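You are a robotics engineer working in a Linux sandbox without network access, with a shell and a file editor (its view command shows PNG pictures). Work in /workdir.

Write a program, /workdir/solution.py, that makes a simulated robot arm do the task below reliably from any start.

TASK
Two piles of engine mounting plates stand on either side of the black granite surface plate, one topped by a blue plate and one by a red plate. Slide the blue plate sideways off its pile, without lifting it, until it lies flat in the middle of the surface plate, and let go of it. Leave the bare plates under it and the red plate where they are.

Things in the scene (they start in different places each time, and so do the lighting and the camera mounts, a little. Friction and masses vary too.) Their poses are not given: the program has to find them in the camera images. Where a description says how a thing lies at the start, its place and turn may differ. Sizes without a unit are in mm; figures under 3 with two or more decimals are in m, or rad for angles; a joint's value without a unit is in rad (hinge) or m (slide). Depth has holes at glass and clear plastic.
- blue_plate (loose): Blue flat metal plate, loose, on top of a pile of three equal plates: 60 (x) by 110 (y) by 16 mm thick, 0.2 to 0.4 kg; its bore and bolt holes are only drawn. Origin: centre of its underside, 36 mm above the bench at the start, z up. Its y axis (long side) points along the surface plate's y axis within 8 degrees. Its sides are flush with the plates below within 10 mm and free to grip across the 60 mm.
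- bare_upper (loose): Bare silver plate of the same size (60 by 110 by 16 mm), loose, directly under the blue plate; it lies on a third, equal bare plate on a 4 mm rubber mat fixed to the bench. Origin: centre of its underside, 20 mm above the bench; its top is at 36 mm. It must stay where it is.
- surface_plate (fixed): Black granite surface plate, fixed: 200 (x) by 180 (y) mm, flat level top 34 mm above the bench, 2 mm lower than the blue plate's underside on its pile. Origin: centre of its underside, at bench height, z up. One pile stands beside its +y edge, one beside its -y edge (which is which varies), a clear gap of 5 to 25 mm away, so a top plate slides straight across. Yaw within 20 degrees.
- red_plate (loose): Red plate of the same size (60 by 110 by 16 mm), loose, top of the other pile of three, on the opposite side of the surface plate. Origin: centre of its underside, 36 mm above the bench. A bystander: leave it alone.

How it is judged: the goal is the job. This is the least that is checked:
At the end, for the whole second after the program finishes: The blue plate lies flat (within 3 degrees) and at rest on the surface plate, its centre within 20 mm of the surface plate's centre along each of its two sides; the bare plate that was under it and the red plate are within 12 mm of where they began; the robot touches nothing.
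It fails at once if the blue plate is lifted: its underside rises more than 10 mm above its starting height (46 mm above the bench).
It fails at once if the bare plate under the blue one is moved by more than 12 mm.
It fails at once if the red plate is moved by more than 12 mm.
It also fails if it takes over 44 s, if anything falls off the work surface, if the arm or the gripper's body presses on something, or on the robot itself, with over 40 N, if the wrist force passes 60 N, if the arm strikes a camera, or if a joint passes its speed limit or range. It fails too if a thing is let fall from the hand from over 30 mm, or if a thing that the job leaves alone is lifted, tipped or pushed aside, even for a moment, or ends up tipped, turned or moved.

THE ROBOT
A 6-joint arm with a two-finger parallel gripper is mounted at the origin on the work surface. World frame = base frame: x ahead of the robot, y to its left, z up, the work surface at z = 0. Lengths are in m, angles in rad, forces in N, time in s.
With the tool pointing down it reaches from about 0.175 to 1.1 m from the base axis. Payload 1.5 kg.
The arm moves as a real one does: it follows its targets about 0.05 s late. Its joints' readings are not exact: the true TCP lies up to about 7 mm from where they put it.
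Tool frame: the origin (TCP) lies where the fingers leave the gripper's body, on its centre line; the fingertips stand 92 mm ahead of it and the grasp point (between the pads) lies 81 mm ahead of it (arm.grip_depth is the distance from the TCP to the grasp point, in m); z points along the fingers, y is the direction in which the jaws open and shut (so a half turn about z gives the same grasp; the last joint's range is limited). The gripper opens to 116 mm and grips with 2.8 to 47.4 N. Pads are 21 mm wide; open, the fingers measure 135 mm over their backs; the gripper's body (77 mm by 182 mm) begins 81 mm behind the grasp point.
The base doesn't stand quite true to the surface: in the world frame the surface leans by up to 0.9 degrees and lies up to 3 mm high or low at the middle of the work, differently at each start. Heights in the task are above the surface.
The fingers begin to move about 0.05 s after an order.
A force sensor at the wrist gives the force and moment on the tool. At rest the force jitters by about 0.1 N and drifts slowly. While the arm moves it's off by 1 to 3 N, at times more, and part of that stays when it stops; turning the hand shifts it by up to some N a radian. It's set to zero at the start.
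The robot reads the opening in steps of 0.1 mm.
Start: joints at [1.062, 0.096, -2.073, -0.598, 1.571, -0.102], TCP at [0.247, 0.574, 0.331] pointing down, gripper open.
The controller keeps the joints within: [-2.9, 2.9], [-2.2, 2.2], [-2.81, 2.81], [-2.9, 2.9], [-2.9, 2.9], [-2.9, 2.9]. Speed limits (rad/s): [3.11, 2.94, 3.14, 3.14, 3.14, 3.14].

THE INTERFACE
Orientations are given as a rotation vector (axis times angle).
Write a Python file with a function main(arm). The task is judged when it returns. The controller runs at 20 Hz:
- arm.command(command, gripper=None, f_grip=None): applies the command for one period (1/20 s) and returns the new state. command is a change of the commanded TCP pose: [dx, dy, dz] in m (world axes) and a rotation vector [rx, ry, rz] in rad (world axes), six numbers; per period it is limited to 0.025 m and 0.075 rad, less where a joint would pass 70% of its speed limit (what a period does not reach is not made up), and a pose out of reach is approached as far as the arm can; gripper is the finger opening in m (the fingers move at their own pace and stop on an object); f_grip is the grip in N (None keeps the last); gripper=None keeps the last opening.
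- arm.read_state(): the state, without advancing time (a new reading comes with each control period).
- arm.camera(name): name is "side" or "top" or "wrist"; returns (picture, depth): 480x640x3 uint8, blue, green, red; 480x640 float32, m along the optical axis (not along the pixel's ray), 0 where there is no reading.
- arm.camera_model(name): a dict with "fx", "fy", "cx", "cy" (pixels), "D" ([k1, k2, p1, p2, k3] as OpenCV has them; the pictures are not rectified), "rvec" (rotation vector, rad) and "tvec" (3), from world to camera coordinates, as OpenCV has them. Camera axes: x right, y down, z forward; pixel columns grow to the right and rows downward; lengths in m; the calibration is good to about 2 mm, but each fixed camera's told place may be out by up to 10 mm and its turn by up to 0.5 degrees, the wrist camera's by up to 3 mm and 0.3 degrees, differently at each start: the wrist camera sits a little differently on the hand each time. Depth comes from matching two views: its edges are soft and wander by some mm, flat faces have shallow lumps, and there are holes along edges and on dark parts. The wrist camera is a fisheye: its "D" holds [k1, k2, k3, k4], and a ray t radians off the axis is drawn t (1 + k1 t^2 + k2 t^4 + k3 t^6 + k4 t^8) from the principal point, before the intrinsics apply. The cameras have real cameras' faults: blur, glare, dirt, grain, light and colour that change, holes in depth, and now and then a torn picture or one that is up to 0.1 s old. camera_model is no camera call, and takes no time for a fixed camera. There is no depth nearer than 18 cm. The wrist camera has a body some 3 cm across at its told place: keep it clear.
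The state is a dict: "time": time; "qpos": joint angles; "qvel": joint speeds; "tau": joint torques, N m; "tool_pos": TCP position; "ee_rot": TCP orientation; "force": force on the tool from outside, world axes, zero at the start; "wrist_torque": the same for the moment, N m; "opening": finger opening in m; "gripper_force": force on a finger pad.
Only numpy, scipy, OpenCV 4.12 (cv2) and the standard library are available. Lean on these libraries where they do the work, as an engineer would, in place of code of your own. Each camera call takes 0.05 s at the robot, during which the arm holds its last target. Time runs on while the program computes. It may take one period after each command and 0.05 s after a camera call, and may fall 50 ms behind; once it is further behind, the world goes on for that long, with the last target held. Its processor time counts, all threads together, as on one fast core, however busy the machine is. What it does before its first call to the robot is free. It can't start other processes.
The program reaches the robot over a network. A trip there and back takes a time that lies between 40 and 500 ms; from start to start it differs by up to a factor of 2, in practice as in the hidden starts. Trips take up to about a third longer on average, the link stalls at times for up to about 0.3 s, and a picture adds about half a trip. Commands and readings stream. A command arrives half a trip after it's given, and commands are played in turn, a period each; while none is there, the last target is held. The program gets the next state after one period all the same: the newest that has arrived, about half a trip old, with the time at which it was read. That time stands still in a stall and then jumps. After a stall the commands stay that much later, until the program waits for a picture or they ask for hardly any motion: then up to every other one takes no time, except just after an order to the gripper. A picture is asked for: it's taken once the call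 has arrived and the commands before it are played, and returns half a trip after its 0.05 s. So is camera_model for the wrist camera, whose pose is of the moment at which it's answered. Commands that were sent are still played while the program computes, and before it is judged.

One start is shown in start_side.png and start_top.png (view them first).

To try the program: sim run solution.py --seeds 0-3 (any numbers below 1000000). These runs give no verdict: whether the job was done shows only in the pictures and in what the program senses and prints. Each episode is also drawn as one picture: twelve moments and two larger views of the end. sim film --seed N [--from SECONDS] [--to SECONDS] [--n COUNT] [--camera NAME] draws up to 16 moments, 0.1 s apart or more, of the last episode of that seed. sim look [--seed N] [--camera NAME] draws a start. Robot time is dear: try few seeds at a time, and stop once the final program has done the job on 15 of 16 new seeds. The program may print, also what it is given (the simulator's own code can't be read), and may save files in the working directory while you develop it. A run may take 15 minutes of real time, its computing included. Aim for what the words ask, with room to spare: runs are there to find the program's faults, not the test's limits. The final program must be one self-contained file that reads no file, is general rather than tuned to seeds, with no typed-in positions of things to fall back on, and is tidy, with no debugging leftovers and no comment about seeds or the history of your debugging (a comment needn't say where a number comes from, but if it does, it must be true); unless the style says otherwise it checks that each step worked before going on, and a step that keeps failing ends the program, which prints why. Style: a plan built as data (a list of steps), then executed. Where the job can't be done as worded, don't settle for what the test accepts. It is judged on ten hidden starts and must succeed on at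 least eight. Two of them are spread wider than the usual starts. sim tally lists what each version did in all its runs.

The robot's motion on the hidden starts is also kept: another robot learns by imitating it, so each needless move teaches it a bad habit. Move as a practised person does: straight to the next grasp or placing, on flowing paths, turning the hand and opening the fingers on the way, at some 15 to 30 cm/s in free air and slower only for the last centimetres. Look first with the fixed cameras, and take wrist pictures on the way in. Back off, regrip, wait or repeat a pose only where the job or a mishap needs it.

View /workdir/start_side.png

View /workdir/start_top.png

```bash
cd /workdir; ls -la; sim --help; sim run --help; sim look --help; sim film --help; nproc; python3 -V
```

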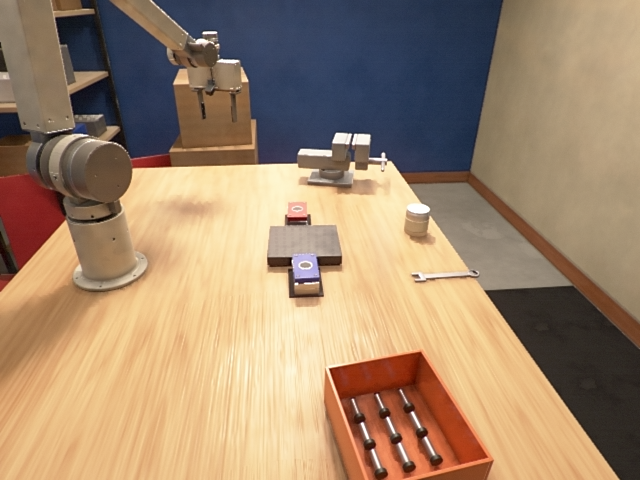

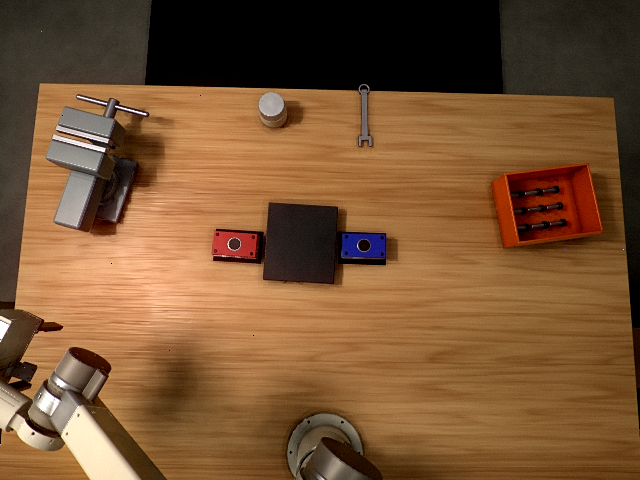

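```text
total 800
drwxr-xr-x  3 agent agent   4096 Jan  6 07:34 .
drwxr-xr-x 23 root  root    4096 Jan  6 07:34 ..
drwxr-xr-x  2 agent agent   4096 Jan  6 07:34 pics
-rw-r--r--  1 agent agent 379319 Jan  1  1970 start_side.png
-rw-r--r--  1 agent agent 422101 Jan  1  1970 start_top.png
usage: sim [-h] {run,look,film,tally} ...

positional arguments:
  {run,look,film,tally}

options:
  -h, --help            show this help message and exit
usage: sim run [-h] [--seeds SEEDS] [--film] program

positional arguments:
  program

options:
  -h, --help     show this help message and exit
  --seeds SEEDS
  --film
usage: sim look [-h] [--seed SEED] [--camera CAMERA]

options:
  -h, --help       show this help message and exit
  --seed SEED
  --camera CAMERA
usage: sim film [-h] [--seed SEED] [--from START] [--to STOP] [--n N]
                [--camera CAMERA]

options:
  -h, --help       show this help message and exit
  --seed SEED
  --from START
  --to STOP
  --n N
  --camera CAMERA
4
Python 3.13.15
```

```bash
cd /workdir; mkdir -p data; cat > probe0.py <<'E'
import numpy as np, pickle, time, os
def main(arm):
    s=arm.read_state(); print(s, arm.grip_depth)
    d={'s':s}
    for n in ('top','side','wrist'):
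        d[n]=arm.camera(n); d[n+'_m']=arm.camera_model(n); print(n,d[n+'_m'],arm.read_state()['time'])
    pickle.dump(d,open('data/p0_%d.pkl'%len(os.listdir('data')),'wb'))
E
sim run probe0.py --seeds 0; ls data pics; for s in 1 2 3 4 5 6; do sim look --seed $s --camera top; done; sim look --seed 0 --camera wrist
```

```text
seed 0: ran (1.77 s)
  peaks (forces smoothed over 0.04 s; joint_speed as a share of its limit): {'wrist_N': 0.04, 'joint_speed': 0.0}
  printed:
    {'time': 0.0, 'qpos': array([ 1.06149998,  0.09601824, -2.07383266, -0.59747614,  1.57080561,
           -0.10250321]), 'qvel': array([ 6.14156735e-04, -2.56300748e-04, -1.21042007e-03, -1.08407770e-03,
           -9.62322427e-04,  3.14893367e-05]), 'tau': array([-4.21455541e-02, -2.88065554e+01,  1.63922874e+01, -2.36873839e+00,
           -1.01254463e-02,  1.34401918e-03]), 'tool_pos': array([0.2471576 , 0.57369335, 0.32998075]), 'ee_rot': array([ 2.62377151e+00,  1.72652817e+00, -2.20600043e-03]), 'force': array([0., 0., 0.]), 'wrist_torque': array([-4.16907412e-05, -5.86602048e-04,  3.54841679e-04]), 'gripper_force': 0.0, 'opening': 0.116064} 0.0808
    top {'fx': 461.06, 'fy': 460.9133333333333, 'cx': 322.09999999999997, 'cy': 239.18666666666664, 'D': array([ 7.630e-03, -4.988e-02, -9.000e-05, -4.700e-04,  3.309e-02]), 'rvec': array([ 2.11924636, -2.14210592,  0.17358956]), 'tvec': array([0.028169  , 0.53648287, 1.10872202])} 0.1083
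    side {'fx': 430.63, 'fy': 430.56, 'cx': 314.25, 'cy': 244.6, 'D': array([-0.04981,  0.05189, -0.00034,  0.00079, -0.01515]), 'rvec': array([ 2.06085486, -0.08609887,  0.05741587]), 'tvec': array([-0.52983271,  0.0799922 ,  1.10284437])} 0.25
    wrist {'fx': 248.5, 'fy': 248.508, 'cx': 316.248, 'cy': 242.58800000000002, 'D': array([-0.02451, -0.00063,  0.00284, -0.00151]), 'rvec': array([-2.85890544,  0.58842032,  0.06739144]), 'tvec': array([0.00330442, 0.58020063, 0.56130578])} 0.4417
1 run
data:
p0_0.pkl

pics:
picture: /workdir/pics/look_1.png
picture: /workdir/pics/look_2.png
picture: /workdir/pics/look_3.png
picture: /workdir/pics/look_4.png
picture: /workdir/pics/look_5.png
picture: /workdir/pics/look_6.png
picture: /workdir/pics/look_7.png
```

```bash
cd /workdir; python3 -c "
import cv2,numpy as np,pickle
from scipy.spatial.transform import Rotation as R
I=[cv2.imread(f'pics/look_{i}.png') for i in range(1,7)]
print(I[0].shape)
cv2.imwrite('m.png',np.vstack([np.hstack(I[:3]),np.hstack(I[3:])]))
d=pickle.load(open('data/p0_0.pkl','rb'))
rows=[]
for n in ('top','side','wrist'):
    im,z=d[n]; m=d[n+'_m']; Rc=R.from_rotvec(m['rvec']).as_matrix(); c=-Rc.T@m['tvec']; print(n,c,Rc)
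    zz=cv2.applyColorMap(np.uint8(np.clip(z/1.5*255*6%255,0,255)),cv2.COLORMAP_JET); zz[z==0]=0
    rows.append(np.vstack([im,zz]))
Rt=R.from_rotvec(d['s']['ee_rot']).as_matrix(); print(Rt, Rt.T@(c-d['s']['tool_pos']), Rt.T@Rc.T)
cv2.imwrite('m2.png',np.hstack(rows))
"
```

View /workdir/m.png

View /workdir/m2.png

```text
(480, 640, 3)
top [0.34313938 0.01658949 1.18315343] [[-0.01015028 -0.99992506 -0.00684424]
 [-0.98577574  0.01115448 -0.16769544]
 [ 0.16775922  0.00504473 -0.98581509]]
side [ 0.44513042 -0.97646918  0.59308852] [[ 0.99629509 -0.08589937  0.00417032]
 [-0.03686698 -0.47040255 -0.8816815 ]
 [ 0.07769761  0.8782612  -0.4718266 ]]
wrist [0.27018044 0.63656523 0.41652745] [[ 9.18706804e-01 -3.94940161e-01 -2.78135773e-04]
 [-3.84776339e-01 -8.95222096e-01  2.24776706e-01]
 [-8.90223419e-02 -2.06396869e-01 -9.74410260e-01]]
[[ 3.95665603e-01  9.18394319e-01 -7.77685229e-04]
 [ 9.18393308e-01 -3.95666330e-01 -1.37358301e-03]
 [-1.56919469e-03 -1.70741362e-04 -9.99998754e-01]] [ 0.06671465 -0.00374701 -0.08665086] [[ 7.90716531e-04 -9.74761463e-01 -2.23247543e-01]
 [ 9.99999682e-01  7.94458831e-04  7.30508692e-05]
 [ 1.06153810e-04 -2.23247530e-01  9.74761781e-01]]
```

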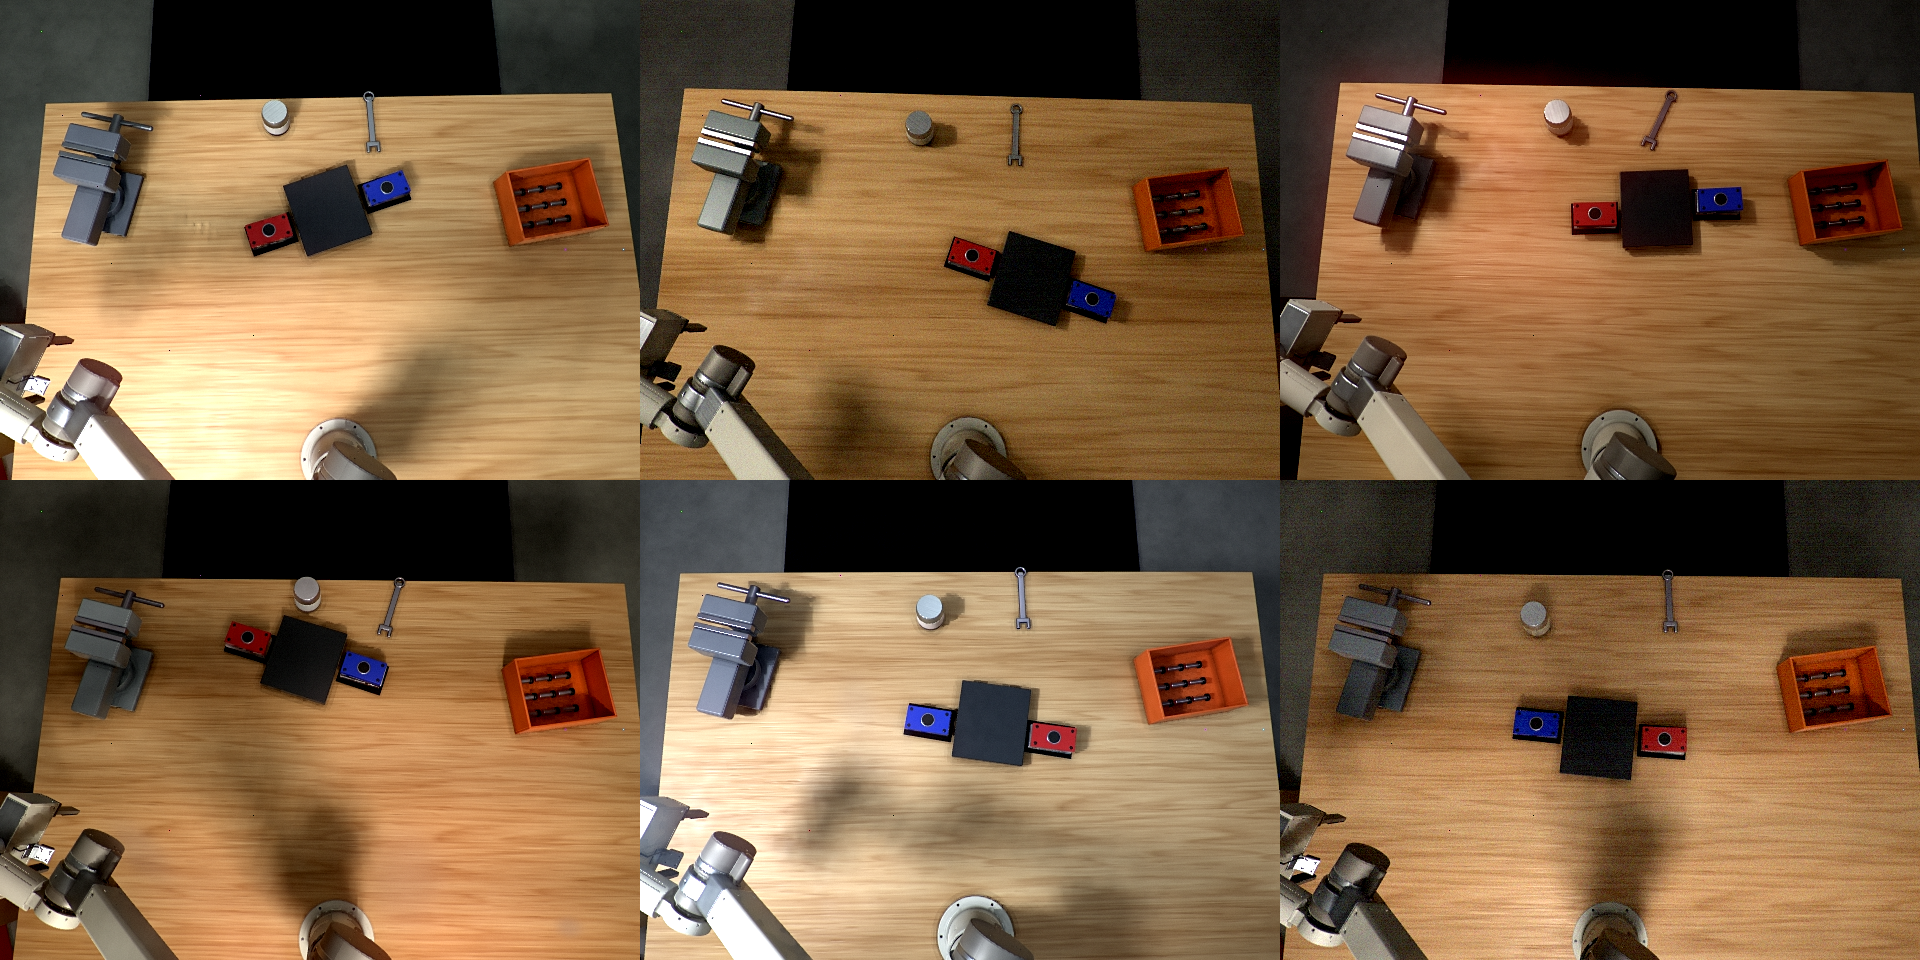

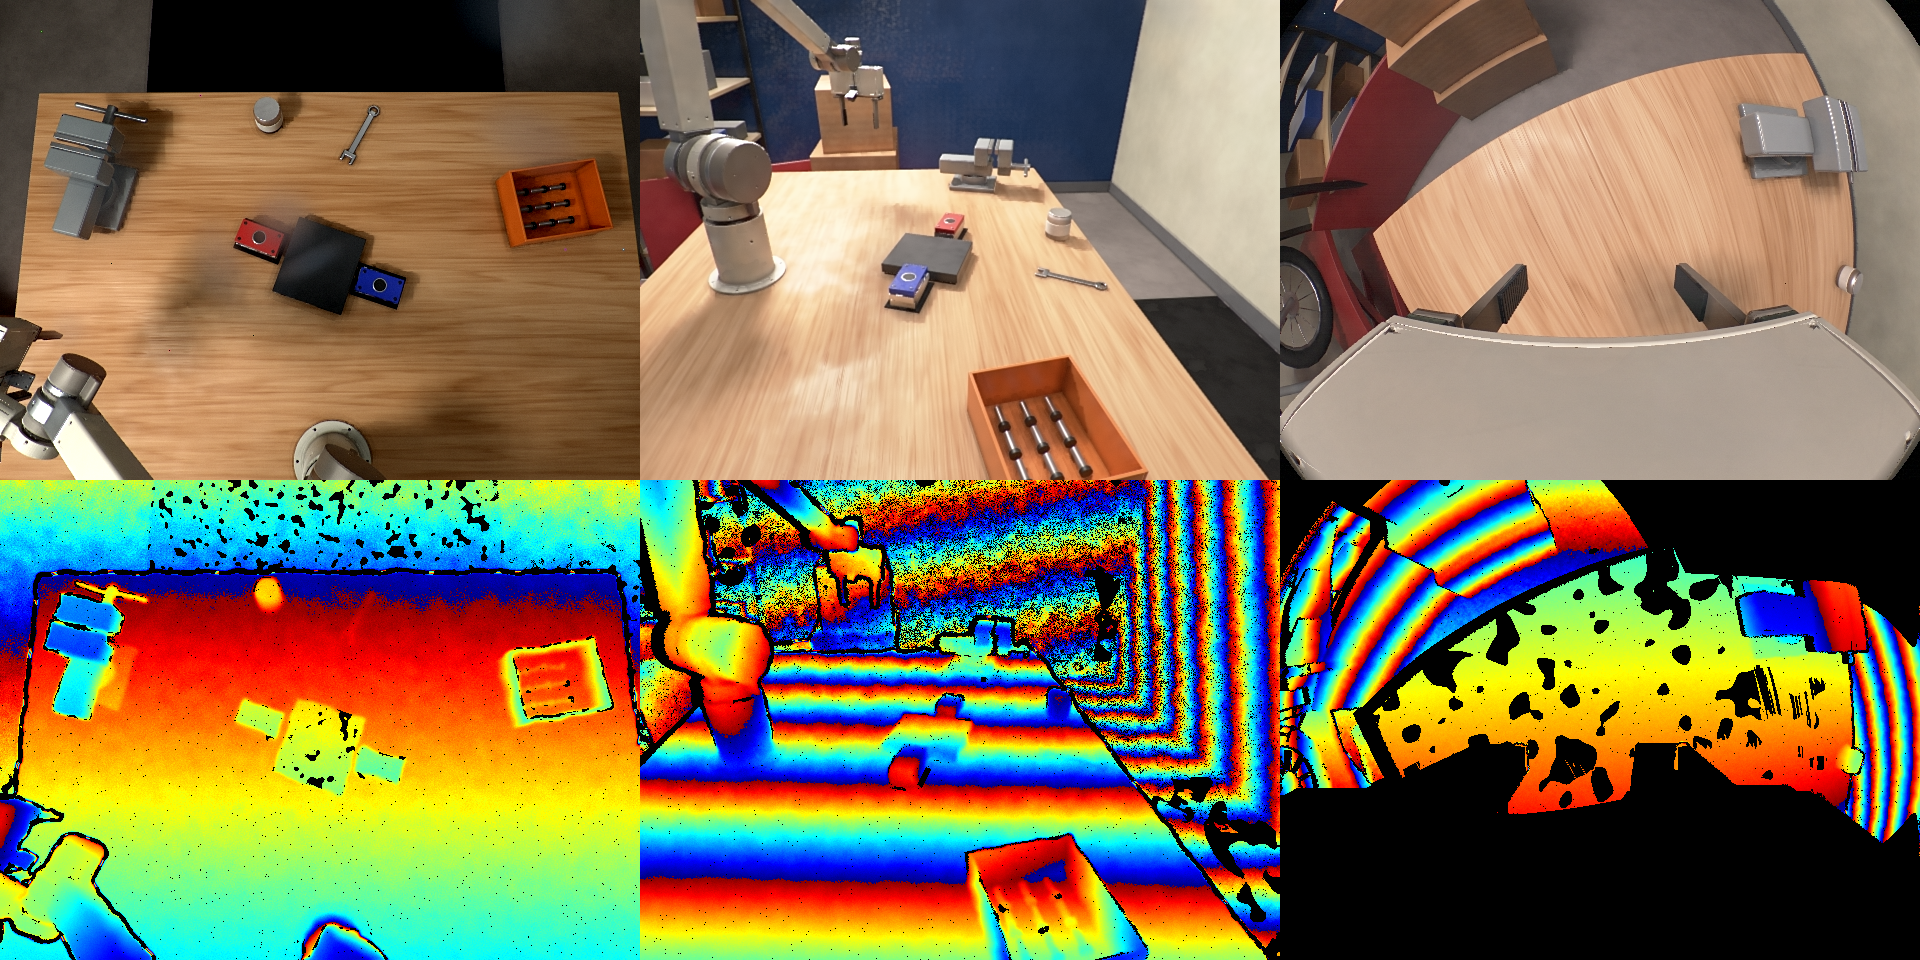

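```bash
cd /workdir; cat > percep.py <<'E'
from dataclasses import dataclass

import cv2
import numpy as np
from scipy.spatial.transform import Rotation

PLATE_SIZE = (0.060, 0.110)
PLATE_THICKNESS = 0.016
PILE_TOP = 0.052
GRANITE_SIZE = (0.200, 0.180)
GRANITE_TOP = 0.034


class StepFailed(Exception):
    pass


@dataclass
class Bench:
    """The bench top as the plane z = a x + b y + c."""
    a: float
    b: float
    c: float

    def point(self, xy, height=0.0):
        xy = np.asarray(xy)
        z = xy @ (self.a, self.b) + self.c + height
        return np.concatenate([xy, z[..., None]], axis=-1)

    def height_of(self, p):
        return p[..., 2] - p[..., :2] @ (self.a, self.b) - self.c

    @property
    def normal(self):
        n = np.array([-self.a, -self.b, 1.0])
        return n / np.linalg.norm(n)


@dataclass
class Rect:
    centre: np.ndarray
    yaw: float
    fill: float


class View:
    def __init__(self, picture, depth, model, fisheye=False):
        self.picture, self.depth, self.fisheye = picture, depth, fisheye
        self.K = np.array([[model["fx"], 0, model["cx"]], [0, model["fy"], model["cy"]], [0, 0, 1.0]])
        self.D = np.asarray(model["D"], float)
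        self.R = Rotation.from_rotvec(model["rvec"]).as_matrix()
        self.t = np.asarray(model["tvec"], float)
        self.position = -self.R.T @ self.t

    def cloud(self, stride):
        v, u = np.mgrid[0:self.depth.shape[0]:stride, 0:self.depth.shape[1]:stride]
        z = self.depth[v, u]
        pixels = np.stack([u, v], -1)[z > 0].astype(float)[:, None]
        undistort = cv2.fisheye.undistortPoints if self.fisheye else cv2.undistortPoints
        rays = np.c_[undistort(pixels, self.K, self.D)[:, 0], np.ones(len(pixels))]
        return (rays * z[z > 0, None] - self.t) @ self.R

    def plan(self, bench, height, centre, reach, cell):
        n = 2 * int(reach / cell) + 1
        corner = np.asarray(centre) - cell * (n // 2)
        cell_to_camera = np.c_[self.R @ (cell, 0, cell * bench.a), self.R @ (0, cell, cell * bench.b),
                               self.R @ bench.point(corner, height) + self.t]
        make_map = cv2.fisheye.initUndistortRectifyMap if self.fisheye else cv2.initUndistortRectifyMap
        u, v = make_map(self.K, self.D, np.linalg.inv(cell_to_camera), np.eye(3), (n, n), cv2.CV_32FC1)
        colour = cv2.remap(self.picture, u, v, cv2.INTER_LINEAR).astype(np.float32)
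        depth = cv2.remap(self.depth, u, v, cv2.INTER_NEAREST)
        row, col = np.mgrid[0:n, 0:n]
        plane_depth = cell_to_camera[2, 0] * col + cell_to_camera[2, 1] * row + cell_to_camera[2, 2]
        eye = bench.height_of(self.position)
        heights = np.where(depth > 0, eye - (eye - height) * depth / plane_depth, np.nan)
        return Plan(colour, heights, corner, cell)


@dataclass
class Plan:
    colour: np.ndarray
    heights: np.ndarray
    corner: np.ndarray
    cell: float


def fit_bench(points):
    points = points[np.abs(points[:, 2]) < 0.04]
    A = np.c_[points[:, :2], np.ones(len(points))]
    plane = np.array([0, 0, np.median(points[:, 2])])
    for tolerance in (0.015, 0.008, 0.004, 0.003):
        near = np.abs(A @ plane - points[:, 2]) < tolerance
        plane = np.linalg.lstsq(A[near], points[near, 2], rcond=None)[0]
    print('bench',plane,near.sum(),len(near),np.std((A @ plane - points[:, 2])[near]))
    return Bench(*plane)
E
cat > t1.py <<'E'
from percep import *
import pickle
d=pickle.load(open('data/p0_0.pkl','rb'))
out=[]
for n in ('top','side','wrist'):
    v=View(*d[n],d[n+'_m'],n=='wrist'); b=fit_bench(v.cloud(4))
    p=v.plan(b,0.034,(0.5,0.0 if n!='wrist' else 0.5),0.5,0.002)
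    h=cv2.applyColorMap(np.uint8(np.clip(np.nan_to_num(p.heights)*3500+40,0,255)),cv2.COLORMAP_JET);h[np.isnan(p.heights)]=0
    out.append(np.vstack([p.colour.astype(np.uint8),h]))
    c=v.cloud(2); k=(c[:,0]>0.45)&(c[:,0]<0.95)&(c[:,1]>0.35)&(c[:,1]<0.7)&(c[:,2]>0.05); print(np.percentile(c[k],[1,50,99],axis=0))
cv2.imwrite('m.png',np.hstack(out))
E
python3 t1.py
```

View /workdir/m.png

```text
bench [-0.00247248  0.0100857   0.0083567 ] 8584 12633 0.0015841851714992346
[[0.54507    0.49197809 0.05364812]
 [0.69475531 0.58301611 0.13406732]
 [0.88206993 0.66975947 0.18483413]]
bench [-0.00795029  0.01148439  0.00377104] 6242 8812 0.001495217700582815
[[0.53159857 0.50209088 0.05370535]
 [0.68207963 0.55958393 0.11118234]
 [0.83762028 0.66151119 0.17711499]]
bench [-0.01301584  0.00290235  0.00351388] 3747 4048 0.000980357709294502
[[0.523709   0.52087195 0.058125  ]
 [0.65370364 0.60668903 0.11829394]
 [0.80106444 0.6579568  0.16754823]]
```

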